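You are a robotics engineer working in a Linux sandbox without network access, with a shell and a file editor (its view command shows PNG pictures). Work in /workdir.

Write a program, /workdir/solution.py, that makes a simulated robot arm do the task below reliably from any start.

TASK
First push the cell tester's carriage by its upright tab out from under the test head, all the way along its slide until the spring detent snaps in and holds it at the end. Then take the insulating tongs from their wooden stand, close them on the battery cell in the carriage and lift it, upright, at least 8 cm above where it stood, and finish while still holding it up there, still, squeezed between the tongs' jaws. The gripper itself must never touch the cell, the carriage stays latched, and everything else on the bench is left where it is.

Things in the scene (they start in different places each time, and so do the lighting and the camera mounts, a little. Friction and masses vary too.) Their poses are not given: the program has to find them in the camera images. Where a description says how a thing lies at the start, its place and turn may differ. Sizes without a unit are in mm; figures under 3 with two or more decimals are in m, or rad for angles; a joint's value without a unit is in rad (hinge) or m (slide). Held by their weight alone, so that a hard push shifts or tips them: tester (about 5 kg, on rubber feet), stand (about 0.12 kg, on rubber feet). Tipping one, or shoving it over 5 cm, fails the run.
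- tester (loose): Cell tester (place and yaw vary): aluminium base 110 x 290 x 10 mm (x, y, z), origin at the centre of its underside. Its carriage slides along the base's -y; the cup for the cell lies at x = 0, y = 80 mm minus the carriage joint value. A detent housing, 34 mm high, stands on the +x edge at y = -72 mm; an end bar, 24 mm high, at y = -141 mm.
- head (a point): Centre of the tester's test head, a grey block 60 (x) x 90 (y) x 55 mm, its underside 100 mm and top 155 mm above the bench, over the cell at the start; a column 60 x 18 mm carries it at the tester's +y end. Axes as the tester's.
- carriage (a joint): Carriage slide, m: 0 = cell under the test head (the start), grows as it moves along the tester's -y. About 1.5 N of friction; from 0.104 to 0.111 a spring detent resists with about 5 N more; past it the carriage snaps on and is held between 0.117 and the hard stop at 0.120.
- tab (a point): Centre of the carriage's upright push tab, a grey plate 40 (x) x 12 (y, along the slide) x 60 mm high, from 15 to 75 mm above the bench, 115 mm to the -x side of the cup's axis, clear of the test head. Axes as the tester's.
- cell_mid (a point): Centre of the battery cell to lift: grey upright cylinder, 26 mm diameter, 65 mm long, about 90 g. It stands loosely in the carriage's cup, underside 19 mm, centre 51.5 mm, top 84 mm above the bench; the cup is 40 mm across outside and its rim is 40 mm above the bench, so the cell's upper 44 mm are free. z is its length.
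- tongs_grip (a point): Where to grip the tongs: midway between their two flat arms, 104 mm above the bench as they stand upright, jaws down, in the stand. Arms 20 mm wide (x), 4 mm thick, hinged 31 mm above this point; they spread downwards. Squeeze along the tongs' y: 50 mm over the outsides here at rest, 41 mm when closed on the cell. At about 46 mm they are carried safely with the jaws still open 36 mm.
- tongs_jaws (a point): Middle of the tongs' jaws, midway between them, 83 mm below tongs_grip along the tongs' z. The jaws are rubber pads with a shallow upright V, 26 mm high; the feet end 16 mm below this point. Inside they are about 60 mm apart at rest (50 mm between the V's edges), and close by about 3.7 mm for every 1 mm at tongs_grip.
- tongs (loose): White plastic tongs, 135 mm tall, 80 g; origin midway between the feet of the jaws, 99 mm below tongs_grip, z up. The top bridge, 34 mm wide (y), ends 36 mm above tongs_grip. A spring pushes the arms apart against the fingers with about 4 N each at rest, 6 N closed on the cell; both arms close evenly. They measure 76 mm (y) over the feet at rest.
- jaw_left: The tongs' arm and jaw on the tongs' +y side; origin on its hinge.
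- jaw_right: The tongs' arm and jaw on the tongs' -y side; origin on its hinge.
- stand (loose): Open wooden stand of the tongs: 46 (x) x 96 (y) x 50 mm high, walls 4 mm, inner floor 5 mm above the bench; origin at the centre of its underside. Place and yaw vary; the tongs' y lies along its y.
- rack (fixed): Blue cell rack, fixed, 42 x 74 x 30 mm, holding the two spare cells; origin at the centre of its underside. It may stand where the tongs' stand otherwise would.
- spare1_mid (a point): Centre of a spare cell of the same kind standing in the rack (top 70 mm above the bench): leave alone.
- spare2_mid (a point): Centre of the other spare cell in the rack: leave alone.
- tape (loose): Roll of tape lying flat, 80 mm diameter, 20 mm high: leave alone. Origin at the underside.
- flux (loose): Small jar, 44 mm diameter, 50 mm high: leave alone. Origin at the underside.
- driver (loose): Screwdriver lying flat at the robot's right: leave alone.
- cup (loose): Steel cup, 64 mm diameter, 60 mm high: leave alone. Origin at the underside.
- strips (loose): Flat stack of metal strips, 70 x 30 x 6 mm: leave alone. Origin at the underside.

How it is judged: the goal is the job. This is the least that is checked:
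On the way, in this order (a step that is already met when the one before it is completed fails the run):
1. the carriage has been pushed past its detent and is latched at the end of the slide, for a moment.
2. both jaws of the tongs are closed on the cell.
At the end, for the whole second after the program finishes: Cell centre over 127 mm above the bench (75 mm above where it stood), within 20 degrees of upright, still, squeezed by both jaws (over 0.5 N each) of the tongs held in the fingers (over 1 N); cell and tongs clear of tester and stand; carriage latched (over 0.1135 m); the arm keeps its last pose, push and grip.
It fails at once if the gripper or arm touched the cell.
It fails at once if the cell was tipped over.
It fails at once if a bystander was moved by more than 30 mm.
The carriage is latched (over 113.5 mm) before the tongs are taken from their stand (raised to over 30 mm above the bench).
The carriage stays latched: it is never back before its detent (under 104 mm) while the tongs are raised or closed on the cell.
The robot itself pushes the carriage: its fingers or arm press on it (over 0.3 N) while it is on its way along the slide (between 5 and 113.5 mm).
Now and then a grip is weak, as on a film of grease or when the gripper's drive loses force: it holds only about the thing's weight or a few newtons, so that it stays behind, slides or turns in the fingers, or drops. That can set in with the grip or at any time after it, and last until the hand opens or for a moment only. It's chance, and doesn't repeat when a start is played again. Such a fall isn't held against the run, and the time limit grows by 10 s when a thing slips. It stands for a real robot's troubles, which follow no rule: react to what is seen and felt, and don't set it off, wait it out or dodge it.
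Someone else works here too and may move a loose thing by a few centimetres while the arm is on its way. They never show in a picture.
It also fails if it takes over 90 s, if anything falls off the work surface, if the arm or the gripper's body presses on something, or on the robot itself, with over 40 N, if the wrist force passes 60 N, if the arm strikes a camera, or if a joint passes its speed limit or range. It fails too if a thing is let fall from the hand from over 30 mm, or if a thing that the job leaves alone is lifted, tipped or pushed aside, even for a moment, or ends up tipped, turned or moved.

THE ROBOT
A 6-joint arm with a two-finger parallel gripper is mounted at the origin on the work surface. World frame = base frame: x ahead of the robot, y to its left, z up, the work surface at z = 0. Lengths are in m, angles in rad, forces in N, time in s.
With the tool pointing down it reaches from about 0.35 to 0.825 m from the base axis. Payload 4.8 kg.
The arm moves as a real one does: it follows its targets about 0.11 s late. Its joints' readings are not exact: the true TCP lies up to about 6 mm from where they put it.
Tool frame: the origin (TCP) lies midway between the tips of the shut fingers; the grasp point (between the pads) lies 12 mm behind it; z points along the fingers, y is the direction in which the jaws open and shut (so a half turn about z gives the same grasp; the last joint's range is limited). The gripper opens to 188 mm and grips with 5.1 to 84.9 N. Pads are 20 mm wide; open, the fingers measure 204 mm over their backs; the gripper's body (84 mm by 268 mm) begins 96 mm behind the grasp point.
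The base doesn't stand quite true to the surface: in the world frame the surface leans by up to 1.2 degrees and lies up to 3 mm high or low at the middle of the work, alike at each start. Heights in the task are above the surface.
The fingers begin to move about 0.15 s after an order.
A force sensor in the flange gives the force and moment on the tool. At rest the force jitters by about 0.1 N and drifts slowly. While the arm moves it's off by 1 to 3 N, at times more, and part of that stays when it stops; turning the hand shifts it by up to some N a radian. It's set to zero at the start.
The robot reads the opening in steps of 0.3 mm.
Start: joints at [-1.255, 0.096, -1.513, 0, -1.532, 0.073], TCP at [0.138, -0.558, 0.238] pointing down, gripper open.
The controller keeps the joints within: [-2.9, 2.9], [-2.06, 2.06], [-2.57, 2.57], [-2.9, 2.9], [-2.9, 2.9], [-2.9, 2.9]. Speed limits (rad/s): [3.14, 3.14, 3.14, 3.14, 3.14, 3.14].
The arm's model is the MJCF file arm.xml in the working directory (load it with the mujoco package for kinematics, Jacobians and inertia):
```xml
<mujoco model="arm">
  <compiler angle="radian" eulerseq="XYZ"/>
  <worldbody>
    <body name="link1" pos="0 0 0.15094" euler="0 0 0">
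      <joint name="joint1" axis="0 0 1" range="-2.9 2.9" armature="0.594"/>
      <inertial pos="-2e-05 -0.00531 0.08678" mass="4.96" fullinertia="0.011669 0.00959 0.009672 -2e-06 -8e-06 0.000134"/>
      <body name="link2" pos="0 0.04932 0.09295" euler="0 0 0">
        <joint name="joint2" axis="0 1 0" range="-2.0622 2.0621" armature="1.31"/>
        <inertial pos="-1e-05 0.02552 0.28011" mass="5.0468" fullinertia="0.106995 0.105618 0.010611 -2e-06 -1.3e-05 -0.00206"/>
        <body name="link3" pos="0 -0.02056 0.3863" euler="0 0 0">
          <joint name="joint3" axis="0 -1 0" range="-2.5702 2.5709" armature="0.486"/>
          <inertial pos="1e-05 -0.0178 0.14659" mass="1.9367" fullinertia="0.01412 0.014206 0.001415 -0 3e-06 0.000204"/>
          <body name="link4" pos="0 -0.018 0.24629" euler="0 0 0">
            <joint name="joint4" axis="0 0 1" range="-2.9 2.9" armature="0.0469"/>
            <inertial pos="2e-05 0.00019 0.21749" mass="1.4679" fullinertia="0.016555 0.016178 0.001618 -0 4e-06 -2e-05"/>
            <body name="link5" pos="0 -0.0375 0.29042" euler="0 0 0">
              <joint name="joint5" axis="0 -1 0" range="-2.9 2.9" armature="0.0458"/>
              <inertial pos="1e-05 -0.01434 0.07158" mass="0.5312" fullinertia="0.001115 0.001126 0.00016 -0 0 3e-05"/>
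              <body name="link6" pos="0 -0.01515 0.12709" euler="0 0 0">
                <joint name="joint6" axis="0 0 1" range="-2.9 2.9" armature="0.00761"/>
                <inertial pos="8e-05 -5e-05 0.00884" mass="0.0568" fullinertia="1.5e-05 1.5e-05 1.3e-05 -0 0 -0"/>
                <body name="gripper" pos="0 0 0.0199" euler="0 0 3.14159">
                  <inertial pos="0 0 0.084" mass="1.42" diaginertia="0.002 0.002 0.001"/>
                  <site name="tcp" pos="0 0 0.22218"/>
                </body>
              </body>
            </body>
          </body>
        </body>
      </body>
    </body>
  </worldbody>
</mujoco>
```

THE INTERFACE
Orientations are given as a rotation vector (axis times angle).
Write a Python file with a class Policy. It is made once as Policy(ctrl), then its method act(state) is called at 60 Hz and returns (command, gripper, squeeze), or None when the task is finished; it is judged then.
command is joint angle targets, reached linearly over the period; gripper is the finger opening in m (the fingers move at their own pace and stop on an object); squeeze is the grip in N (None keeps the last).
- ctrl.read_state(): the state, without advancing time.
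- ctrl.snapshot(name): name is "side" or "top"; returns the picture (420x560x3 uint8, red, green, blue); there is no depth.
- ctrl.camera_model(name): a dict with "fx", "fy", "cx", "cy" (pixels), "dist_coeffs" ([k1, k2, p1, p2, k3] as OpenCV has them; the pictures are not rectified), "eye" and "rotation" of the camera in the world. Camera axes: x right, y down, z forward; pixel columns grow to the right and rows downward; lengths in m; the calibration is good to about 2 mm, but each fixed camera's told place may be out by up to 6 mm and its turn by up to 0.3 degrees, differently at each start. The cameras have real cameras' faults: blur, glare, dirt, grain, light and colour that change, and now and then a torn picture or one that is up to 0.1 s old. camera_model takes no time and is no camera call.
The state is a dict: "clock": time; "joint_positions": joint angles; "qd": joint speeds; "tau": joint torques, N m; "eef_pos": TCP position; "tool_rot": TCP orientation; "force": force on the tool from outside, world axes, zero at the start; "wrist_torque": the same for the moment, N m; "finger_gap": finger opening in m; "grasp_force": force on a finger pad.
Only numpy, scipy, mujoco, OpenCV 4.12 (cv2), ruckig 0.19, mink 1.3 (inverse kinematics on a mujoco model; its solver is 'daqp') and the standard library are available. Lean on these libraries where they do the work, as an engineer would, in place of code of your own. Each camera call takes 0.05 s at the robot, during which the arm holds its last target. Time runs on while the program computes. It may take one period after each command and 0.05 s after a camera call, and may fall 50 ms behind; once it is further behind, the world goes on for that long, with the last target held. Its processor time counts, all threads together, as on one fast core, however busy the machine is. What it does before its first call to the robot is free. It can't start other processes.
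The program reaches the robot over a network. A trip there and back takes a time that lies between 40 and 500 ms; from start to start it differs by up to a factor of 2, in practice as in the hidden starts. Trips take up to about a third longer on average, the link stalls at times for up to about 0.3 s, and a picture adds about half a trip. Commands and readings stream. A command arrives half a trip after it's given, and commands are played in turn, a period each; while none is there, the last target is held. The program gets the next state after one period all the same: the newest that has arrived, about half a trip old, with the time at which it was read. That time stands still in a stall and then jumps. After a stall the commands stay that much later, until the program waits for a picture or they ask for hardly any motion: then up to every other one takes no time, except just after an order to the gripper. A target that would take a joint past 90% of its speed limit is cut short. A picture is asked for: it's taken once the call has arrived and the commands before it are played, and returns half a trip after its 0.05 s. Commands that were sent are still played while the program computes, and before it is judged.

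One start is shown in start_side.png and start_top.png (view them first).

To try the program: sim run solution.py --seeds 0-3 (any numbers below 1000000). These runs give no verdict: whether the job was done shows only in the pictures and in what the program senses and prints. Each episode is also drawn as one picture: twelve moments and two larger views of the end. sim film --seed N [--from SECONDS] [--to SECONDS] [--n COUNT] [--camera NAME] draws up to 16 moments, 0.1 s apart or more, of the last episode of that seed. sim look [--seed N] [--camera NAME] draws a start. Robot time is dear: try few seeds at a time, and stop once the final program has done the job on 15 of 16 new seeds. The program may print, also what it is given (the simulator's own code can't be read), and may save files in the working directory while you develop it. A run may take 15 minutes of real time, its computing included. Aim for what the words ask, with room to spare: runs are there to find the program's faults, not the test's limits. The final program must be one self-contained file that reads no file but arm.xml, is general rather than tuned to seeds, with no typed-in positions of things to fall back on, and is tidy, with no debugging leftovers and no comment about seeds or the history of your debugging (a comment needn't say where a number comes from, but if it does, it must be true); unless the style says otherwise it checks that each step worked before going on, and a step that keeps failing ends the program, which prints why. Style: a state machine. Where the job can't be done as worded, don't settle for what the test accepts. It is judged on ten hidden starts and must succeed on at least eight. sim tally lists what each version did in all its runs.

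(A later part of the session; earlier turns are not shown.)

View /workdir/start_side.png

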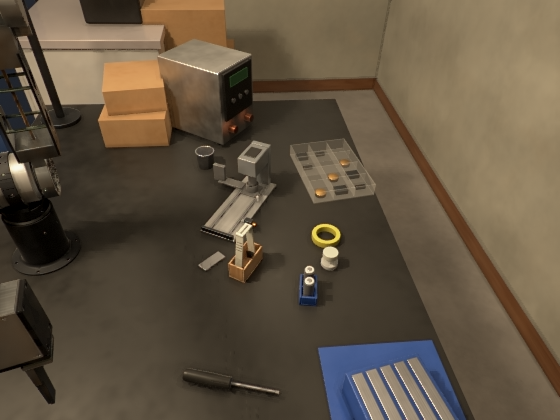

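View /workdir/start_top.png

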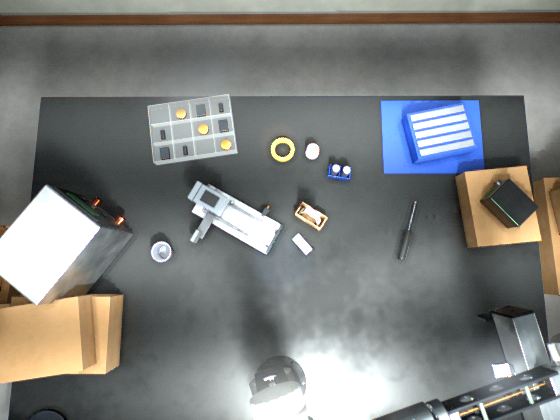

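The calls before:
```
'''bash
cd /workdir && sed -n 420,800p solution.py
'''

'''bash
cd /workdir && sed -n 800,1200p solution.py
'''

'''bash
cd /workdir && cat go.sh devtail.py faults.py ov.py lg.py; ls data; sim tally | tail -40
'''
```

```text
    start = np.r_[guess, np.zeros(2 * len(views))]
    prior = np.r_[spread, [shift_spread] * 2 * len(views)] ** -2.0
    x = start.copy()
    for scale in scales:
        subject = parts_at(x[:n])
        nudged = [parts_at(x[:n] + NUDGE * e) for e in np.eye(n)]
        hessian, gradient, matches = np.diag(prior), prior * (start - x), []
        for k, (camera, image) in enumerate(views):
            index = np.r_[:n, n + 2 * k, n + 2 * k + 1]
            sketch = Sketch(camera, subject, list(others), image.shape)
            matches.append(Match(sketch, image, x[index[n:]], scale))
            if matches[-1].visible:
                a, b = matches[-1].normal_equations(nudged)
                hessian[np.ix_(index, index)] += a
                gradient[index] += b
        x += 1.25 * np.linalg.solve(hessian, gradient)
    return Fit(x[:n], x[n:].reshape(-1, 2), float(np.mean([m.score() for m in matches])))


def best(fits):
    return max(fits, key=lambda f: f.score)


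TESTER_SPREAD = (0.02, 0.02, 0.1, 0.01)
STAND_SPREAD = (0.02, 0.02, 0.2)
CENTRED = (0.003, 0.003, 0.02, 0.005)   # tongs that nothing has disturbed
ASTRAY = (0.006, 0.008, 0.15, 0.15)
SEARCH_AREA = ((0.3, -0.5), (0.85, 0.5))
MIN_SCORE = 0.35
TONGS_SCORE = 0.2


def pixels_per_metre(camera, place):
    """How a point over the bench moves in the picture as it moves along x and y."""
    points = [on_bench(*(place[:2] + d), 0)[1] + [0, 0, 0.04] for d in MM * np.eye(3, 2, -1)]
    here, *beside = camera.project(np.array(points))
    return (beside - here).T / MM


def share_error(views, found):
    """Place a thing where the cameras' errors are least, and shift their pictures to agree."""
    slopes = [pixels_per_metre(camera, found.pose) for camera, _ in views]
    step = np.linalg.lstsq(np.vstack(slopes), found.shifts.ravel(), rcond=None)[0]
    for (camera, _), slope, shift in zip(views, slopes, found.shifts):
        camera.shift += shift - slope @ step
    return fit(views, tester_parts, found.pose + np.r_[step, 0, 0], TESTER_SPREAD,
               scales=FROM_NEAR)


def survey(views):
    """Find the tester and the stand anywhere in reach, and bring the cameras into agreement."""
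    places = search(views, TESTER_OUTLINES, *SEARCH_AREA, np.radians(np.arange(-180, 180, 3)))
    tester = best(fit(views, tester_parts, np.r_[p, 0], (0.02, 0.02, 0.1, 0.0005), shift_spread=2)
                  for p in places)
    if tester.score > MIN_SCORE:
        tester = share_error(views, tester)
    places = search(views, STAND_OUTLINES, *SEARCH_AREA, np.radians(np.arange(-90, 90, 6)))
    views = [vivid(view) for view in views]
    stand = best(fit(views, stand_parts, np.r_[p, 0, 0, 0, 0], STAND_SPREAD + CENTRED,
                     shift_spread=0.7) for p in places)
    return tester, stand


def slide_sketch(view, parts_at, pose, reach=34):
    """Poses within `reach` pixels and half a radian of this one, by how well they match."""
    camera, image = view
    detail = band_pass(image, 1.0)
    detail /= np.sqrt(blur((detail ** 2).sum(2), 3.0) + 20)[..., None]
    detail = cv2.copyMakeBorder(detail, *[reach] * 4, cv2.BORDER_CONSTANT)
    per_pixel = np.linalg.inv(pixels_per_metre(camera, pose))
    matches = []
    for yaw in np.linspace(-0.5, 0.5, 9):
        guess = pose.copy()
        guess[2] += yaw
        sketch = Sketch(camera, parts_at(guess), [], image.shape)
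        pattern = band_pass(sketch.paint(sketch.pixels, sketch.colours), 1.2)
        (left, top), (right, bottom) = sketch.low, sketch.high + 2 * reach
        match = cv2.matchTemplate(detail[top:bottom, left:right], pattern, cv2.TM_CCORR)
        _, peak, _, where = cv2.minMaxLoc(match)
        guess[:2] += per_pixel @ (np.array(where) - reach)
        matches.append((peak / np.linalg.norm(pattern), guess))
    return [guess for _, guess in sorted(matches, key=lambda m: -m[0])]


def find_again(view, parts_at, pose, spread, others):
    """Find a thing where it was, or within some centimetres of there."""
    fits = [fit([view], parts_at, pose, spread, others, scales=FROM_NEAR)]
    for guess in slide_sketch(view, parts_at, pose)[:2]:
        if np.linalg.norm(guess[:2] - pose[:2]) < 0.005 and abs(guess[2] - pose[2]) < 0.1:
            break
        fits.append(fit([view], parts_at, guess, spread, others))
    return best(fits)


def find_carriage(view, pose, others):
    """The carriage's place on its slide, within 25 mm of where the tester's pose has it."""
    def parts_at(p):
        return tester_parts(np.r_[pose[:3], p])[1:]

    others = tester_parts(pose)[:1] + others
    coarse = [fit([view], parts_at, [pose[3] + d], [0.005], others, scales=(1.0, 0.8))
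              for d in np.linspace(-0.021, 0.021, 7)]
    return fit([view], parts_at, best(coarse).pose, [0.005], others, scales=(0.6,) * 4)


def find_tongs(view, rot, feet, others):
    """How well the picture shows the tongs standing about here."""
    def parts_at(p):
        return [(TONGS_AT_REST, rot @ turn("ZY", p[2:]), feet + rot @ [p[0], p[1], 0])]

    return best(fit([view], parts_at, (0, 0, 0, pitch), ASTRAY, others)
                for pitch in (-0.1, 0, 0.1)).score


def find_seat(view, state, seat, others, slipped):
    """How the tongs sit between the fingers: near `seat`, or far from it if they have slipped."""
    rot, tcp = hand_frame(state)
    *fingers, hand = hand_parts(state)
    spread = np.interp(state["finger_gap"], (0.039, 0.042, 0.054), (-0.08, 0, REST_SPREAD))
    shape = tongs_shape(spread, 4)

    def parts_at(p):
        turned, feet = tongs_in_hand(p)
        return [(shape, rot @ turned, tcp + rot @ feet)] + fingers

    def fit_from(change, spread):
        return fit([view], parts_at, seat + change, spread, [hand] + others, shift_spread=0.7)

    near = fit_from(0, (0.003, 0.004, 0.02))
    if not slipped:
        return near
    changes = ((0, 0.008, 0), (0, 0.016, 0), (0, 0.024, 0), (0, 0, 0.15), (0, 0, -0.15))
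    far = best(fit_from(change, (0.003, 0.004, 0.1)) for change in changes)
    return far if far.score > near.score + 0.04 else near


# ---------------------------------------------------------------- the arm

class Setback(Exception):
    """A step did not work; carry on at the state named."""

    def __init__(self, why, resume):
        super().__init__(why)
        self.resume = resume


class Failure(Exception):
    """The job can't go on."""


def hand_rotation(pose):
    return on_bench(0, 0, pose[3])[0] @ turn("y", pose[4])


class Arm:
    """Moves of the hand, as generators that yield once a period.

    A pose is the TCP's x, y, z and the hand's yaw and pitch, upright on the bench at pitch 0.
    """

    def __init__(self):
        self.config = mink.Configuration(mujoco.MjModel.from_xml_path("arm.xml"))
        self.task = mink.FrameTask("tcp", "site", position_cost=1.0, orientation_cost=1.0)
        self.limits = [mink.ConfigurationLimit(self.config.model, min_distance_from_limits=0.03)]
        self.state = self.pose = self.joints = self.gap = None
        self.squeeze = 15.0
        self.pad_forces = []

    def sense(self, state):
        self.state = state
        self.pad_forces.append(state["grasp_force"])
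        if self.pose is None:
            rot, tcp = hand_frame(state)
            self.pose = np.r_[tcp, np.arctan2(rot[1, 0], rot[0, 0]), 0]
            self.joints, self.gap = np.array(state["joint_positions"]), state["finger_gap"]
            self.config.update(self.joints)

    def aim(self, pose):
        tool = mink.SO3.from_matrix(hand_rotation(pose) @ np.diag([1.0, -1.0, -1.0]))
        self.task.set_target(mink.SE3.from_rotation_and_translation(tool, pose[:3]))
        for _ in range(2):
            step = mink.solve_ik(self.config, [self.task], 1.0, "daqp", 1e-6, limits=self.limits)
            self.config.integrate_inplace(step, 1.0)
        if np.linalg.norm(self.task.compute_error(self.config)) > 0.003:
            raise Failure(f"the hand can't reach {np.round(pose, 3)}")
        self.pose, self.joints = np.array(pose), self.config.q

    def move(self, pose, speed=0.35, gap=None, stop=None):
        """Go straight to a pose. Brakes and returns False as soon as stop() is true."""
        accel = min(1.0, 6 * speed)
        goal = ruckig.InputParameter(6)
        goal.current_position = np.r_[self.pose, self.gap]
        goal.target_position = np.r_[pose, self.gap if gap is None else gap]
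        goal.max_velocity = [speed] * 3 + [1.6, 0.6, 0.12]
        goal.max_acceleration = [accel] * 3 + [4.0, 2.0, 1.0]
        goal.max_jerk = [8 * accel] * 3 + [30.0, 15.0, 10.0]
        goal.synchronization = ruckig.Synchronization.Phase
        planner, step = ruckig.Ruckig(6, DT), ruckig.OutputParameter(6)
        result, free = ruckig.Result.Working, True
        while result == ruckig.Result.Working:
            if free and stop and stop():
                free = False
                goal.control_interface = ruckig.ControlInterface.Velocity
                goal.max_acceleration = [1.5] * 3 + [6.0, 3.0, 2.0]
                goal.max_jerk = [40.0] * 6
            result = planner.update(goal, step)
            step.pass_to_input(goal)
            self.aim(np.array(step.new_position[:5]))
            if gap is not None:
                self.gap = step.new_position[5]
            yield
        return free

    def rise(self, height, speed=0.35, **options):
        """Go straight up until the TCP is at least this high above the bench."""
        rot, foot = on_bench(*self.pose[:3])
        up = max(height - (self.pose[2] - foot[2]), 0)
        return (yield from self.move(self.pose + np.r_[rot[:, 2] * up, 0, 0], speed, **options))

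    def steady(self, reading, tolerance, arrived, patience):
        """Wait until arrived() and a reading has stood for 0.1 s, by the robot's own clock."""
        start = since = self.state["clock"]
        value = reading()
        while self.state["clock"] < start + patience:
            yield
            if np.linalg.norm(reading() - value) > tolerance or not arrived():
                value, since = reading(), self.state["clock"]
            if self.state["clock"] > since + 0.1:
                return

    def settle(self, patience=1.5):
        def arrived():
            return np.linalg.norm(self.state["eef_pos"] - self.pose[:3]) < 0.002

        yield from self.steady(lambda: self.state["eef_pos"], 0.0003, arrived, patience)

    def set_fingers(self, gap, speed=0.12):
        """Open or close the fingers and wait until they stand, there or on something."""
        def arrived():
            error = self.state["finger_gap"] - gap
            return abs(error) < 0.0006 or (error > 0 and self.state["grasp_force"] > 0.9 * self.squeeze)

        for self.gap in np.linspace(self.gap, gap, int(abs(gap - self.gap) / speed / DT) + 2):
            yield
        yield from self.steady(lambda: self.state["finger_gap"], 0.0004, arrived, 1.3)

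    def give(self, force):
        """How far the TCP yields to a force."""
        tool = self.config.get_transform_frame_to_world("tcp", "site").rotation().as_matrix()
        jacobian = tool @ self.config.get_frame_jacobian("tcp", "site")[:3]
        return jacobian @ (jacobian.T @ force / JOINT_STIFFNESS)

    def bump(self, limit):
        """A test for whether the force on the hand has changed from what it is now."""
        before = np.array(self.state["force"])
        return lambda: np.linalg.norm(self.state["force"] - before) > limit


# ---------------------------------------------------------------- the job

class Policy:
    """A state machine. Each state is a generator that returns the name of the next one.

    look_around > swing_round > reach_tab > push_carriage > latch_carriage > feel_tab
      > reach_tongs > grip_tongs > draw_tongs > carry_tongs > lower_tongs > clamp_cell
      > try_lift > lift_cell > done

    A state whose check fails raises a Setback, which leads to an earlier state or to one of
    put_tongs_back, return_tongs, seek_tongs and regrip_at_cell.
    """

    def __init__(self, ctrl):
        self.ctrl = ctrl
        self.arm = Arm()
        self.cameras = {name: Camera(ctrl.camera_model(name)) for name in ("side", "top")}
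        self.tester = None      # x, y, yaw, carriage
        self.stand = None       # x, y, yaw, and the tongs' x, y, yaw, pitch in it
        self.tongs_spread = CENTRED
        self.seat = np.zeros(3)
        self.felt_stop = None   # the tab at the hard stop, as the arm felt it
        self.setbacks = Counter()
        self.current = "look_around"
        self.machine = self.run()

    def act(self, state):
        self.arm.sense(state)
        try:
            next(self.machine)
        except StopIteration:
            return None
        return self.arm.joints, self.arm.gap, self.arm.squeeze

    def run(self):
        try:
            while self.current != "done":
                try:
                    self.current = yield from getattr(self, self.current)()
                except Setback as setback:
                    self.say(setback)
                    self.setbacks[self.current] += 1
                    if self.setbacks[self.current] >= MAX_TRIES:
                        raise Failure(f"this step has failed {MAX_TRIES} times") from None
                    self.current = setback.resume
            self.say("the carriage is latched and the cell is held up in the tongs")
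        except Failure as failure:
            self.say(f"giving up: {failure}")

    def say(self, text):
        print(f"{self.arm.state['clock']:5.1f} s, {self.current}: {text}")

    # ------------------------------------------------------------ seeing

    def view(self, name="side", count=1):
        pictures = [self.ctrl.snapshot(name) for _ in range(count)]
        self.arm.sense(self.ctrl.read_state())
        return self.cameras[name], np.median(pictures, 0).astype(np.float32)

    def relocate(self, look, parts_at, pose, spread, others):
        """Look for a thing until a picture agrees with the estimate before it; None if none does."""
        for _ in range(4):
            view = look()
            found = find_again(view, parts_at, pose, spread, hand_parts(self.arm.state) + others)
            yield
            if found.score > MIN_SCORE:
                change, pose = distance(pose, found.pose), found.pose
                if change < 0.005:
                    return pose, view
        return None, None

    def check_tester(self, resume="reach_tab"):
        """Update the carriage, and the tester's place if it has moved. Returns how far it has."""
        pose, view = yield from self.relocate(self.view, tester_parts, self.tester,
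                                              TESTER_SPREAD, [])
        if pose is None:
            raise Setback("can't see the tester clearly", resume)
        carriage = find_carriage(view, pose, hand_parts(self.arm.state)).pose
        moved = distance(pose, self.tester)
        self.tester = np.r_[(pose if moved > 0.002 else self.tester)[:3], carriage]
        return moved

    def check_stand(self, resume, with_tongs=True):
        """Update the stand and the tongs in it. Returns how far the place to grip has moved."""
        before = self.at_tongs()[[0, 1, 3]]
        n = 7 if with_tongs else 3
        pose, _ = yield from self.relocate(lambda: vivid(self.view()), stand_parts, self.stand[:n],
                                           (STAND_SPREAD + self.tongs_spread)[:n],
                                           tester_parts(self.tester))
        if pose is None:
            raise Setback("can't see the stand clearly", resume)
        self.stand = np.r_[pose, np.zeros(7 - n)]
        return distance(self.at_tongs()[[0, 1, 3]], before)

    def check_seat(self, slipped=False):
        """Update how the tongs sit in the fingers. Returns how far that has moved their jaws."""
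        view, before = self.view(), tongs_in_hand(self.seat)[1]
        others = tester_parts(self.tester) + stand_parts(self.stand[:3])
        found = find_seat(view, self.arm.state, self.seat, others, slipped)
        yield
        if found.score > MIN_SCORE:
            self.seat = found.pose
        return np.linalg.norm(tongs_in_hand(self.seat)[1] - before)

    # ------------------------------------------------------------ feeling

    def touching(self):
        return self.arm.state["grasp_force"] > TOUCH

    def tongs_in_fingers(self):
        """However weakly they are held."""
        state = self.arm.state
        return state["grasp_force"] > 0.2 or state["finger_gap"] > self.arm.gap + 0.003

    def on_cell(self):
        state = self.arm.state
        return (ON_CELL_GAP[0] < state["finger_gap"] < ON_CELL_GAP[1]
                and state["grasp_force"] > 0.5 * SQUEEZE)

    def well_seated(self):
        return bool(np.all(np.abs(self.seat) < (0.008, 0.008, 0.15)))

    def slip_test(self, tolerance):
```

```text
    def slip_test(self, tolerance):
        """A test for whether the open tongs have moved: their spring then presses differently."""
        force = self.arm.state["grasp_force"]
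        return lambda: abs(self.arm.state["grasp_force"] - force) > tolerance * force

    # ------------------------------------------------------------ places

    def at_tester(self, x, y, z):
        rot, origin = on_bench(*self.tester[:3])
        return origin + rot @ [x, y, z]

    def in_tester(self, point):
        rot, origin = on_bench(*self.tester[:3])
        return rot.T @ (point - origin)

    def along_slide(self):
        return wrap_half_turn(self.tester[2])

    def at_tab(self, z, lead=0.0):
        place = self.at_tester(TAB_X, CUP_Y - self.tester[3] - lead, z)
        return np.r_[place, self.along_slide(), 0]

    def at_tongs(self, above=0.0):
        _, rot, feet = stand_parts(self.stand)[1]
        yaw = self.stand[2] + self.stand[5]
        hand_yaw = wrap_half_turn(yaw)
        pitch = self.stand[6] * np.cos(hand_yaw - yaw)
        return np.r_[feet + rot[:, 2] * (GRIP_Z - GRASP_POINT + above), hand_yaw, pitch]

    def holding(self, feet, yaw):
        """The hand's pose that has the tongs upright with their feet at a point."""
        pose = np.r_[feet, yaw, -self.seat[2]]
        pose[:3] -= hand_rotation(pose) @ tongs_in_hand(self.seat)[1]
        return pose

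    def at_cell(self, feet_z):
        return self.holding(self.at_tester(0, CUP_Y - SLIDE_END, feet_z), self.along_slide())

    def at_stand(self, feet_z):
        rot, origin = on_bench(*self.stand[:3])
        return self.holding(origin + rot[:, 2] * feet_z, wrap_half_turn(self.stand[2]))

    # ------------------------------------------------------------ states: the carriage

    def look_around(self):
        tester, stand = survey([self.view("side", 3), self.view("top", 3)])
        yield
        if min(tester.score, stand.score) < MIN_SCORE:
            raise Setback("can't find the tester and the tongs' stand", "look_around")
        self.tester, self.stand = tester.pose, stand.pose
        return "swing_round"

    def swing_round(self):
        """Come round the base by way of a point that keeps the hand's distance from it."""
        here, there = self.arm.pose, self.at_tab(TRAVEL_Z)
        via = (here + there) / 2
        via[:2] *= np.linalg.norm(there[:2]) / np.linalg.norm(via[:2])
        via[2] = max(here[2], there[2])
        yield from self.arm.move(via, 0.45, gap=STRADDLE_GAP)
        return "reach_tab"

    def reach_tab(self):
        """Come down with a finger on either side of the tab."""
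        arm = self.arm
        yield from arm.move(arm.pose, gap=STRADDLE_GAP)
        yield from arm.rise(TRAVEL_Z)
        for z, speed in ((TRAVEL_Z, 0.45), (ABOVE_TAB_Z, 0.2)):
            yield from arm.move(self.at_tab(z), speed)
            yield from arm.settle()
            if (yield from self.check_tester()) > MOVED:
                raise Setback("the tester has been moved", "reach_tab")
        if not (yield from arm.move(self.at_tab(PUSH_Z), 0.02, stop=arm.bump(7))):
            raise Setback("the fingers came down on something", "reach_tab")
        return "push_carriage"

    def push_carriage(self):
        """Push with the rear finger to short of the detent, and see how far that was."""
        arm = self.arm
        self.tester[3] = max(self.tester[3], SHORT_OF_DETENT)
        lead = (PUSH_GAP - TAB_THICKNESS) / 2
        yield from arm.move(self.at_tab(PUSH_Z, lead), 0.05, gap=PUSH_GAP, stop=arm.bump(12))
        yield from arm.settle()
        if (yield from self.check_tester()) > MOVED:
            raise Setback("the tester moved during the push", "reach_tab")
        if self.tester[3] < SHORT_OF_DETENT - 0.022:
            raise Setback("the carriage did not follow the finger", "reach_tab")
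        return "latch_carriage"

    def latch_carriage(self):
        """Push through the detent and lean on the hard stop, which shows where that is.

        The detent can take more force than the tester's feet hold if the yielding arm lifts the
        tab, so the push is aimed to press the tab down a little.
        """
        arm = self.arm
        _, back, up = on_bench(*self.tester[:3])[0].T
        pressing = arm.give(-back - 0.45 * up)
        forward, pressing = np.r_[-back, 0, 0], np.r_[pressing / (pressing @ -back), 0, 0]
        start, first_reading = max(DETENT - 0.003, self.tester[3]), len(arm.pad_forces)
        yield from arm.move(arm.pose + forward * (start - self.tester[3]), 0.04)
        travel, too_hard = SLIDE_END - start + 0.003, arm.bump(36)
        for _ in range(6):
            yield from arm.move(arm.pose + pressing * travel, 0.025, stop=too_hard)
            yield from arm.settle(patience=0.6)
            travel = 0.003
            if not self.touching():
                continue
            forces = np.array(arm.pad_forces[first_reading:])
            snapped = np.max(np.maximum.accumulate(forces) - forces) > TOUCH
            self.tester[3] = SLIDE_END if snapped else LATCHED
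            yield from self.check_tester()
            if snapped or self.tester[3] > LATCHED:
                break
            if too_hard():
                raise Setback("the carriage is stuck at the detent", "reach_tab")
        else:
            raise Setback("the carriage's hard stop was not reached", "reach_tab")
        self.tester[3] = SLIDE_END
        self.felt_stop = arm.state["eef_pos"] + back * (arm.state["finger_gap"] - TAB_THICKNESS) / 2
        yield from arm.move(arm.pose - pressing * 0.012, 0.05)
        yield from arm.rise(ABOVE_TAB_Z, 0.15, gap=STRADDLE_GAP)
        return "feel_tab"

    def feel_tab(self):
        """Close the fingers across the tab, then shift the side picture to agree with the arm."""
        arm = self.arm
        yaw = wrap_half_turn(self.tester[2] + np.pi / 2, near=np.arctan2(*self.felt_stop[1::-1]))
        above, beside = (np.r_[self.at_tester(TAB_X, self.in_tester(self.felt_stop)[1], z), yaw, 0]
                         for z in (ABOVE_TAB_Z, PUSH_Z))
        yield from arm.move(above)
        yield from arm.settle()
        if (yield from self.check_tester()) > MOVED:
            raise Setback("the tester moved after the push", "reach_tab")
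        if self.tester[3] < LATCHED:
            raise Setback("the carriage has not latched", "reach_tab")
        if not (yield from arm.move(beside, 0.02, stop=arm.bump(7))):
            raise Setback("the fingers came down on something", "reach_tab")

        force, arm.squeeze = np.array(arm.state["force"]), 8.0
        yield from arm.set_fingers(TAB_WIDTH - 0.006, 0.08)
        touched, slack = self.touching(), max(arm.state["finger_gap"] - TAB_WIDTH, 0)
        side = np.sign((arm.state["force"] - force) @ on_bench(*self.tester[:3])[0][:, 0])
        felt = self.at_tester(self.in_tester(arm.state["eef_pos"])[0] + side * slack / 2,
                              self.in_tester(self.felt_stop)[1], PUSH_Z)
        offset = (felt - self.at_tester(TAB_X, CUP_Y - SLIDE_END, PUSH_Z))[:2]
        yield from arm.set_fingers(STRADDLE_GAP - 0.01)
        if not touched or np.linalg.norm(offset) > 0.03:
            raise Setback("the tab was not felt where it was seen", "reach_tab")
        camera = self.cameras["side"]
        pixels = pixels_per_metre(camera, self.tester) @ offset
        camera.shift -= pixels
        self.tester[:2] += offset
        self.stand[:2] += np.linalg.solve(pixels_per_metre(camera, self.stand), pixels)
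        return "reach_tongs"

    # ------------------------------------------------------------ states: the tongs

    def reach_tongs(self):
        arm = self.arm
        yield from arm.rise(TRAVEL_Z)
        yield from arm.move(self.at_tongs(0.10), gap=REACH_GAP)
        yield from self.expect_tongs()
        if not (yield from arm.move(self.at_tongs(), 0.08, stop=arm.bump(7))):
            self.tongs_spread = ASTRAY
            raise Setback("the fingers came down on something", "reach_tongs")
        yield from self.expect_tongs()
        return "grip_tongs"

    def expect_tongs(self):
        yield from self.arm.settle()
        if (yield from self.check_stand("reach_tongs")) > 2 * MOVED:
            raise Setback("the tongs have been moved", "reach_tongs")

    def close_on_tongs(self):
        """Close to the opening for carrying. Returns whether the tongs' spring is felt there."""
        arm = self.arm
        self.seat, arm.squeeze = np.zeros(3), SQUEEZE
        yield from arm.set_fingers(CARRY_GAP, 0.025)
        return self.touching() and arm.state["finger_gap"] < CARRY_GAP + 0.002

    def grip_tongs(self):
        self.tongs_spread = ASTRAY
        yield from self.arm.move(self.at_tongs(), gap=FREE_GAP)
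        if not (yield from self.close_on_tongs()):
            yield from self.arm.set_fingers(STRADDLE_GAP)
            raise Setback("the fingers did not close on the tongs", "reach_tongs")
        return "draw_tongs"

    def draw_tongs(self):
        """Lift the tongs off the stand's floor, square them if need be, and draw them out."""
        arm = self.arm
        yield from arm.move(self.at_tongs(0.012), 0.06)
        yield from arm.settle()
        if arm.state["grasp_force"] > CANTED:
            yield from arm.set_fingers(PARALLEL_GAP, 0.04)
            yield from arm.set_fingers(CARRY_GAP, 0.04)
        slipped = self.slip_test(0.08)
        if self.touching():
            yield from arm.move(self.at_tongs(CARRY_Z - STAND_FLOOR), 0.12, stop=slipped)
            yield from arm.settle()
        if slipped() or not self.touching():
            raise Setback("the tongs slid in the fingers", "put_tongs_back")
        yield from self.check_seat()
        if not self.well_seated():
            raise Setback("the tongs sit askew in the fingers", "put_tongs_back")
        return "carry_tongs"

    def carry_tongs(self):
        arm, slipped = self.arm, self.slip_test(0.06)

        def caught():
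            """Pinch the tongs as soon as they slip."""
            if slipped():
                arm.gap = SHUT_GAP
            return arm.gap == SHUT_GAP

        yield from arm.move(self.at_cell(CARRY_Z), 0.3, stop=caught)
        if not caught():
            yield from arm.settle()
        if caught():
            raise Setback("the tongs slipped on the way", "return_tongs")
        if (yield from self.check_tester("carry_tongs")) > MOVED:
            raise Setback("the tester has been moved", "carry_tongs")
        yield from self.check_seat()
        if caught() or not self.well_seated():
            raise Setback("the tongs have shifted in the fingers", "return_tongs")
        return "lower_tongs"

    # ------------------------------------------------------------ states: the cell

    def lower_tongs(self):
        arm = self.arm
        slipped, bumped = self.slip_test(0.08), arm.bump(5)
        yield from arm.move(self.at_cell(CARRY_Z - 0.010), 0.08, stop=slipped)
        if slipped():
            arm.gap = SHUT_GAP
            raise Setback("the tongs slipped over the cell", "return_tongs")
        free = yield from arm.move(self.at_cell(CLAMP_Z), 0.05, stop=lambda: slipped() or bumped())
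        if bumped():
            yield from arm.move(self.at_cell(CARRY_Z), 0.08)
            yield from arm.settle()
            yield from self.check_seat(slipped=True)
            raise Setback("the tongs came down on something", "carry_tongs")
        if free:
            yield from arm.settle()
        if not free or slipped():
            raise Setback("the tongs slipped beside the cell", "regrip_at_cell")
        return "clamp_cell"

    def clamp_cell(self):
        yield from self.arm.set_fingers(SHUT_GAP, 0.03)
        if not self.on_cell():
            raise Setback("the jaws do not squeeze the cell", "regrip_at_cell")
        return "try_lift"

    def raise_cell(self, height):
        """Lift the clamped cell to a height. Returns whether the tongs kept their seat."""
        yield from self.arm.move(self.at_cell(CLAMP_Z + height), 0.10,
                                 stop=lambda: not self.on_cell())
        yield from self.arm.settle()
        shifted = yield from self.check_seat(slipped=True)
        if not self.on_cell():
            raise Setback("the jaws have lost their grip on the cell", "regrip_at_cell")
        return shifted < 0.007

    def try_lift(self):
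        if not (yield from self.raise_cell(TRIAL_LIFT)):
            raise Setback("the tongs and the cell stayed behind", "regrip_at_cell")
        return "lift_cell"

    def lift_cell(self):
        if not (yield from self.raise_cell(LIFT)):
            raise Setback("the tongs slid in the fingers",
                          "lift_cell" if self.seat[1] < 0.010 else "regrip_at_cell")
        return "done"

    # ------------------------------------------------------------ states: after a slip

    def put_tongs_back(self):
        """From straight above the stand: go down again, where the tongs can stand, and let go."""
        arm = self.arm
        if self.tongs_in_fingers():
            yield from arm.move(self.at_tongs(), 0.08, stop=arm.bump(12))
        yield from arm.set_fingers(FREE_GAP, 0.04)
        yield from arm.set_fingers(STRADDLE_GAP)
        return "seek_tongs"

    def return_tongs(self):
        """Take the pinched tongs back to their stand, to grip them anew."""
        arm = self.arm
        yield from arm.set_fingers(SHUT_GAP)
        if not self.tongs_in_fingers():
            return "seek_tongs"
        yield from arm.rise(TRAVEL_Z + 0.02, 0.15)
        yield from arm.move(self.at_stand(CARRY_Z + 0.02), 0.25)
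        yield from arm.settle()
        if not self.tongs_in_fingers():
            return "seek_tongs"
        yield from self.check_seat(slipped=True)
        yield from self.check_stand("return_tongs", with_tongs=False)
        yield from arm.move(self.at_stand(0.070), 0.15)
        yield from arm.settle()
        if not (yield from arm.move(self.at_stand(0.020), 0.04, stop=arm.bump(5))):
            raise Setback("the tongs do not go into the stand", "return_tongs")
        yield from arm.set_fingers(CARRY_GAP, 0.04)
        yield from arm.move(self.at_stand(STAND_FLOOR), 0.04, stop=arm.bump(12))
        yield from arm.set_fingers(FREE_GAP, 0.04)
        yield from arm.set_fingers(STRADDLE_GAP)
        return "seek_tongs"

    def seek_tongs(self):
        """With the hand empty: see whether the tongs stand in their stand or round the cell."""
        yield from self.arm.rise(TRAVEL_Z, gap=STRADDLE_GAP)
        if (yield from self.tongs_seen(*stand_parts(self.stand)[1][1:])):
            return "reach_tongs"
        yield from self.arm.move(self.at_tab(TRAVEL_Z + 0.04))      # out of the camera's way
        if (yield from self.tongs_seen(*stand_parts(self.stand)[1][1:])):
            return "reach_tongs"
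        feet = self.at_tester(0, CUP_Y - SLIDE_END, ON_CARRIAGE_Z)
        if (yield from self.tongs_seen(on_bench(*self.tester[:3])[0], feet)):
            return "regrip_at_cell"
        raise Failure("the tongs have fallen, and stand neither in the stand nor round the cell")

    def tongs_seen(self, rot, feet):
        yield from self.arm.settle()
        view = self.view()
        others = hand_parts(self.arm.state) + tester_parts(self.tester) + stand_parts(self.stand[:3])
        return find_tongs(view, rot, feet, others) > TONGS_SCORE

    def regrip_at_cell(self):
        """Put the cell back, stand the tongs on the carriage round it, and grip them anew."""
        arm = self.arm
        if self.on_cell():
            if not (yield from arm.move(self.at_cell(CLAMP_Z + TRIAL_LIFT), 0.05, stop=arm.bump(6))):
                raise Setback("the cell does not go back into the cup", "lift_cell")
            arm.squeeze = 15.0      # lets the cell slide in the jaws once it stands
            yield from arm.move(self.at_cell(CLAMP_Z), 0.03, stop=arm.bump(8))
        if self.tongs_in_fingers():
            yield from arm.set_fingers(CARRY_GAP)
            yield from arm.move(self.at_cell(CLAMP_Z), 0.06, stop=arm.bump(8))
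            yield from arm.set_fingers(PAST_CUP_GAP)
            yield from arm.move(self.at_cell(ON_CARRIAGE_Z), 0.05, stop=arm.bump(8))
        yield from arm.set_fingers(STRADDLE_GAP, 0.06)
        self.seat = np.zeros(3)
        if arm.pose[2] > self.at_cell(ON_CARRIAGE_Z + 0.05)[2]:
            yield from arm.move(self.at_cell(ON_CARRIAGE_Z + 0.07), 0.2)
        free = yield from arm.move(self.at_cell(ON_CARRIAGE_Z), 0.05, gap=FREE_GAP, stop=arm.bump(7))
        if not (free and (yield from self.close_on_tongs())):
            yield from arm.set_fingers(STRADDLE_GAP)
            raise Setback("the tongs do not stand round the cell", "seek_tongs")
        yield from arm.move(self.at_cell(CLAMP_Z), 0.05, stop=arm.bump(8))
        yield from arm.settle()
        yield from self.check_seat(slipped=True)
        if not (self.touching() and self.well_seated()):
            raise Setback("the new grip is no better", "regrip_at_cell")
        yield from arm.move(self.at_cell(CLAMP_Z), 0.05)
        return "clamp_cell"
```

```text
#!/bin/bash
# go.sh seeds [fault]
cd /workdir; n=dev${2:+_$2}; cat solution.py devtail.py > $n.py
[ -n "$2" ] && { echo "FAULT='$2'"; cat faults.py; } >> $n.py
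sim run $n.py --seeds $1 > /tmp/o_$n 2>&1; cat /tmp/o_$n >> all.log; grep -v KEY /tmp/o_$n
python - /tmp/o_$n <<'P'
import re,os,time,sys
t=open(sys.argv[1]).read()
for s,k in re.findall(r'seed (\d+): (?:ran|stop).*?KEY (\w+)',t,re.S):
    if os.path.exists(f'data/r_{k}.pkl'):
        if os.path.exists(f'data/run{s}.pkl'): os.rename(f'data/run{s}.pkl',f'data/run{s}_{int(time.time())}.pkl')
        os.rename(f'data/r_{k}.pkl',f'data/run{s}.pkl')
P

# ---- development logging
import pickle, hashlib, copy
_P=Policy
_fa=find_again; _fs=find_seat; _sv=survey
LOG=dict(log=[],pics=[],calls=[]); ME=[]
def _r(a): return ' '.join('%.1f'%(v*1e3) for v in a)
def find_again(view,parts_at,pose,spread,others):
    f=_fa(view,parts_at,pose,spread,others); me=ME[0]
    me.say(f'  [{parts_at.__name__}] d={_r(f.pose[:3]-pose[:3])} | {_r(f.pose[3:])} s={f.score:.2f}'); return f
def find_seat(*a,**k):
    f=_fs(*a,**k); ME[0].say(f'  [seat] {_r(f.pose)} shift {f.shifts.round(1)} s={f.score:.2f} F={ME[0].arm.state["grasp_force"]:.1f} gap={ME[0].arm.state["finger_gap"]*1e3:.1f}'); return f
def survey(v):
    t,s=_sv(v); ME[0].say(f'  tester {_r(t.pose)} {t.score:.2f} {t.shifts.round(1).ravel()} stand {_r(s.pose)} {s.score:.2f}'); return t,s
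_ft=find_tongs; _fc=find_carriage
def find_tongs(*a):
    f=_ft(*a); ME[0].say(f'  [tongs] {f:.2f}'); return f
def find_carriage(*a):
    f=_fc(*a); ME[0].say(f'  [carriage] {_r(f.pose)} {f.score:.2f}'); return f
class Policy(_P):
    def __init__(s,c):
        super().__init__(c); ME.append(s); s.last=None; s.eye0=s.cameras['side'].eye.copy()
        s.key=hashlib.md5(c.camera_model('side')['eye'].tobytes()).hexdigest()[:8]; print('KEY',s.key)
        LOG['cam']={n:c.camera_model(n) for n in s.cameras}; s.n=0
    def view(s,name='side',count=1):
        v=super().view(name,count)
        LOG['pics'].append(dict(name=name,img=v[1].astype(np.uint8),st=s.arm.state,tag=s.current,eye=v[0].eye.copy(),shift=v[0].shift.copy(),tester=copy.copy(s.tester),stand=copy.copy(s.stand),seat=s.seat.copy())); return v
    def dump(s):
        with open(f'/workdir/data/r_{s.key}.pkl','wb') as f: pickle.dump(LOG,f)
    def act(s,st):
        r=super().act(st)
        if s.current!=s.last:
            if s.last=='feel_tab': s.say('  offset '+_r((s.tester-LOG['pics'][-1]['tester'])[:2]))
            if s.last=='latch_carriage': s.say('  peak push %.1f, at stop %.1f'%(2*max(l['grasp_force'] for l in LOG['log'][-300:]),2*max(l['grasp_force'] for l in LOG['log'][-70:])))
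            if s.last=='latch_carriage':
                L=[l for l in LOG['log'][-400:] if l['tag']==s.last]; l=max(L,key=lambda l:l['grasp_force']); s.say('  F at peak %s'%(on_bench(*s.tester[:3])[0].T@(l['force']-L[20]['force'])).round(1))
            if s.current in('put_tongs_back','return_tongs','regrip_at_cell','seek_tongs'): s.say('  enter')
            s.last=s.current
            if s.current in('reach_tongs','carry_tongs','return_tongs','regrip_at_cell','seek_tongs'): s.dump()
        LOG['log'].append(dict(st,tag=s.current,cmd=s.arm.pose.copy(),gap=s.arm.gap))
        if r is None: s.dump()
        return r
_Q=Policy
class Policy(_Q):
    done_=None
    def once(s,k,cond):
        if s.done_ is None: s.done_={}
        if cond and k not in s.done_:
            s.done_[k]=s.arm.state['clock']; s.say('  INJECT '+k); return True
    def active(s,k): return s.done_.get(k,-1)>=0
    def act(s,st):
        r=super().act(st)
        if r is None: return r
        q,g,f=r; c=s.current; z=s.arm.pose[2]; s.once('',False)
        if 'A' in FAULT:
            s.once('A',c=='draw_tongs')
            if s.active('A'):
                if g>.06: s.done_['A']=-1
                g=max(g,.056)
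        if 'B' in FAULT:
            s.once('B',c=='carry_tongs' and np.linalg.norm(s.arm.pose[:2]-s.stand[:2])>.1)
            if s.active('B') and g>.04 and c=='carry_tongs': g=.0435
            elif s.active('B'): s.done_['B']=-1
        if 'C' in FAULT:
            s.once('C',c=='lower_tongs' and z<.145)
            if s.active('C'):
                if g>.06: s.done_['C']=-1
                g=max(g,.058)
        if 'D' in FAULT:
            s.once('D',c=='try_lift')
            if s.active('D'):
                if g>.06: s.done_['D']=-1
                g=max(g,.046)
        if 'E' in FAULT and s.once('E',c=='lift_cell' and z>.22):
            old=s.check_seat
            def fake(slipped=False):
                yield from old(slipped); s.check_seat=old; raise Setback('fake slide','regrip_at_cell')
            s.check_seat=fake
        if 'F' in FAULT:
            if s.once('F1',c=='swing_round'): s.tester[:3]+=[.025,-.025,.15]
            if s.once('F2',c=='reach_tongs'): s.stand[:3]+=[-.03,.025,-.25]
            if s.once('F3',c=='draw_tongs'): s.tester[:3]+=[.02,.03,-.1]
        if 'G' in FAULT and s.once('G',c=='grip_tongs'): s.stand[4]-=.008
        if 'H' in FAULT:
            s.once('H',c=='carry_tongs' and np.linalg.norm(s.arm.pose[:2]-s.stand[:2])>.1)
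            if s.active('H'):
                if g>.06: s.done_['H']=-1
                g=max(g,.06)
        if 'J' in FAULT:
            if s.once('J1',c=='swing_round'): s.tester[:3]+=[-.03,.03,-.1]
            if s.once('J2',c=='reach_tongs'): s.stand[:3]+=[.01,-.045,.2]
            if s.once('J3',c=='draw_tongs'): s.tester[:3]+=[-.025,-.035,.1]
        if 'K' in FAULT and s.once('K',c=='reach_tongs'):
            oe=s.expect_tongs
            def ex():
                yield from oe(); s.expect_tongs=oe; s.stand[:2]+=[.015,-.035]
            s.expect_tongs=ex
        return q,g,f
from solution import *
import pickle,sys
def cam_of(d,p):
    c=Camera(d['cam'][p['name']]); c.eye=p['eye']; c.shift=p['shift']; return c
def overlay(cam,img,subject,others,shift=(0,0),size=(70,100),f=5):
    sk=Sketch(cam,subject,others,img.shape); uv=sk.pixels+shift; size=np.array(size)
    c=np.clip((sk.low+sk.high)//2-size//2,0,np.array([560,420])-size)
    a=cv2.resize(np.clip(img[c[1]:c[1]+size[1],c[0]:c[0]+size[0],::-1],0,255).astype(np.uint8),None,fx=f,fy=f,interpolation=cv2.INTER_CUBIC)
    lab=np.zeros(a.shape[:2],np.uint8); q=np.rint(((uv-c+.5)*f-.5)*16).astype(np.int32)
    for k,sp in enumerate(sk.spans): cv2.fillConvexPoly(lab,q[sp],(k+1)*int(sk.is_subject[k+1]),8,4)
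    e=(lab!=np.roll(lab,1,0))|(lab!=np.roll(lab,1,1)); a[e]=a[e]*.4+np.array([0,0,150]); return a
if __name__=='__main__':
    rows=[]
    for s in sys.argv[1:]:
        d=pickle.load(open(f'data/run{s}.pkl','rb')); col=[]
        for tag in('draw_tongs','carry_tongs','lift_cell'):
            p=[p for p in d['pics'] if p['tag']==tag][-1]; cam=cam_of(d,p); img=p['img'].astype(np.float32); st=p['st']
            oth=tester_parts(p['tester'])+stand_parts(p['stand'][:3]); f=find_seat((cam,img),st,p['seat'],oth,False)
            rot,tcp=hand_frame(st); tu,ft=tongs_in_hand(f.pose); *fi,h=hand_parts(st)
            col.append(overlay(cam,img,[(tongs_shape((st['finger_gap']-.042)/.086,4),rot@tu,tcp+rot@ft)]+fi,[h]+oth,f.shifts[0]))
        rows.append(np.vstack(col))
    cv2.imwrite('z.png',np.hstack(rows))
from solution import *
import pickle,sys
np.set_printoptions(suppress=True,linewidth=200,precision=2)
d=pickle.load(open(f'data/run{sys.argv[1]}.pkl','rb')); t0,t1,step=float(sys.argv[2]),float(sys.argv[3]),int(sys.argv[4])
T=[p['tester'] for p in d['pics'] if p['tester'] is not None and p['st']['clock']<t0][-1]; R,t=on_bench(*T[:3]); f0=None
for i,l in enumerate(d['log']):
    if t0<l['clock']<t1 and i%step==0:
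        if f0 is None: f0=l['force']; m0=l['wrist_torque']
        p=R.T@(l['eef_pos']-t)*1e3
        print(l['tag'],'%.2f'%l['clock'],p,'s=%.1f'%(86-p[1]-l['finger_gap']*500),R.T@(l['eef_pos']-l['cmd'][:3])*1e3,'F',R.T@(l['force']-f0),'M',R.T@(l['wrist_torque']-m0),'g %.1f %.1f %.1f'%(l['gap']*1e3,l['finger_gap']*1e3,l['grasp_force']))
e.pkl
e12.pkl
run0.pkl
run0_1799216603.pkl
run1.pkl
run10.pkl
run100.pkl
run101.pkl
run102.pkl
run103.pkl
run103_1799218059.pkl
run104.pkl
run105.pkl
run106.pkl
run107.pkl
run11.pkl
run12.pkl
run12_1799217499.pkl
run13.pkl
run14.pkl
run15.pkl
run16.pkl
run17.pkl
run18.pkl
run19.pkl
run2.pkl
run20.pkl
run21.pkl
run22.pkl
run23.pkl
run2_1799216603.pkl
run3.pkl
run4.pkl
run5.pkl
run6.pkl
run7.pkl
run8.pkl
run9.pkl
s0.pkl
s1.pkl
s10.pkl
s11.pkl
s12.pkl
s13.pkl
s14.pkl
s15.pkl
s16.pkl
s17.pkl
s18.pkl
s19.pkl
s2.pkl
s20.pkl
s21.pkl
s3.pkl
s4.pkl
s5.pkl
s6.pkl
s7.pkl
s8.pkl
s9.pkl
versions 1-6: 32 runs
version 7, dev.py: 8 runs, on seeds 6-13; peak wrist force 23 N, highest fall 0 mm, largest shift of a thing to be left alone 0 mm
version 8, dev.py: 1 runs, on seeds 12; peak wrist force 22 N, highest fall 0 mm, largest shift of a thing to be left alone 0 mm
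version 9, dev_FC.py: 1 runs, on seeds 16; peak wrist force 21 N, highest fall 20 mm, largest shift of a thing to be left alone 0 mm
version 10, dev_DE.py: 1 runs, on seeds 15; peak wrist force 23 N, highest fall 0 mm, largest shift of a thing to be left alone 0 mm
version 11, dev_AB.py: 1 runs, on seeds 14; peak wrist force 24 N, highest fall 0 mm, largest shift of a thing to be left alone 0 mm
version 12, dev.py: 8 runs, on seeds 100-107; peak wrist force 25 N, highest fall 0 mm, largest shift of a thing to be left alone 0 mm
version 13, dev.py: 1 runs, on seeds 103; peak wrist force 20 N, highest fall 0 mm, largest shift of a thing to be left alone 0 mm
version 14, dev_H.py: 1 runs, on seeds 21; peak wrist force 20 N, highest fall 19 mm, largest shift of a thing to be left alone 0 mm
version 15, dev_GE.py: 1 runs, on seeds 17; peak wrist force 19 N, highest fall 0 mm, largest shift of a thing to be left alone 0 mm
version 16, dev_BC.py: 1 runs, on seeds 18; peak wrist force 20 N, highest fall 24 mm, largest shift of a thing to be left alone 0 mm
version 17, dev_J.py: 2 runs, on seeds 19-20; peak wrist force 25 N, highest fall 0 mm, largest shift of a thing to be left alone 0 mm
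version 18, dev_KA.py: 2 runs, on seeds 22-23; peak wrist force 24 N, highest fall 13 mm, largest shift of a thing to be left alone 0 mm
The program as it stands hasn't run.
```

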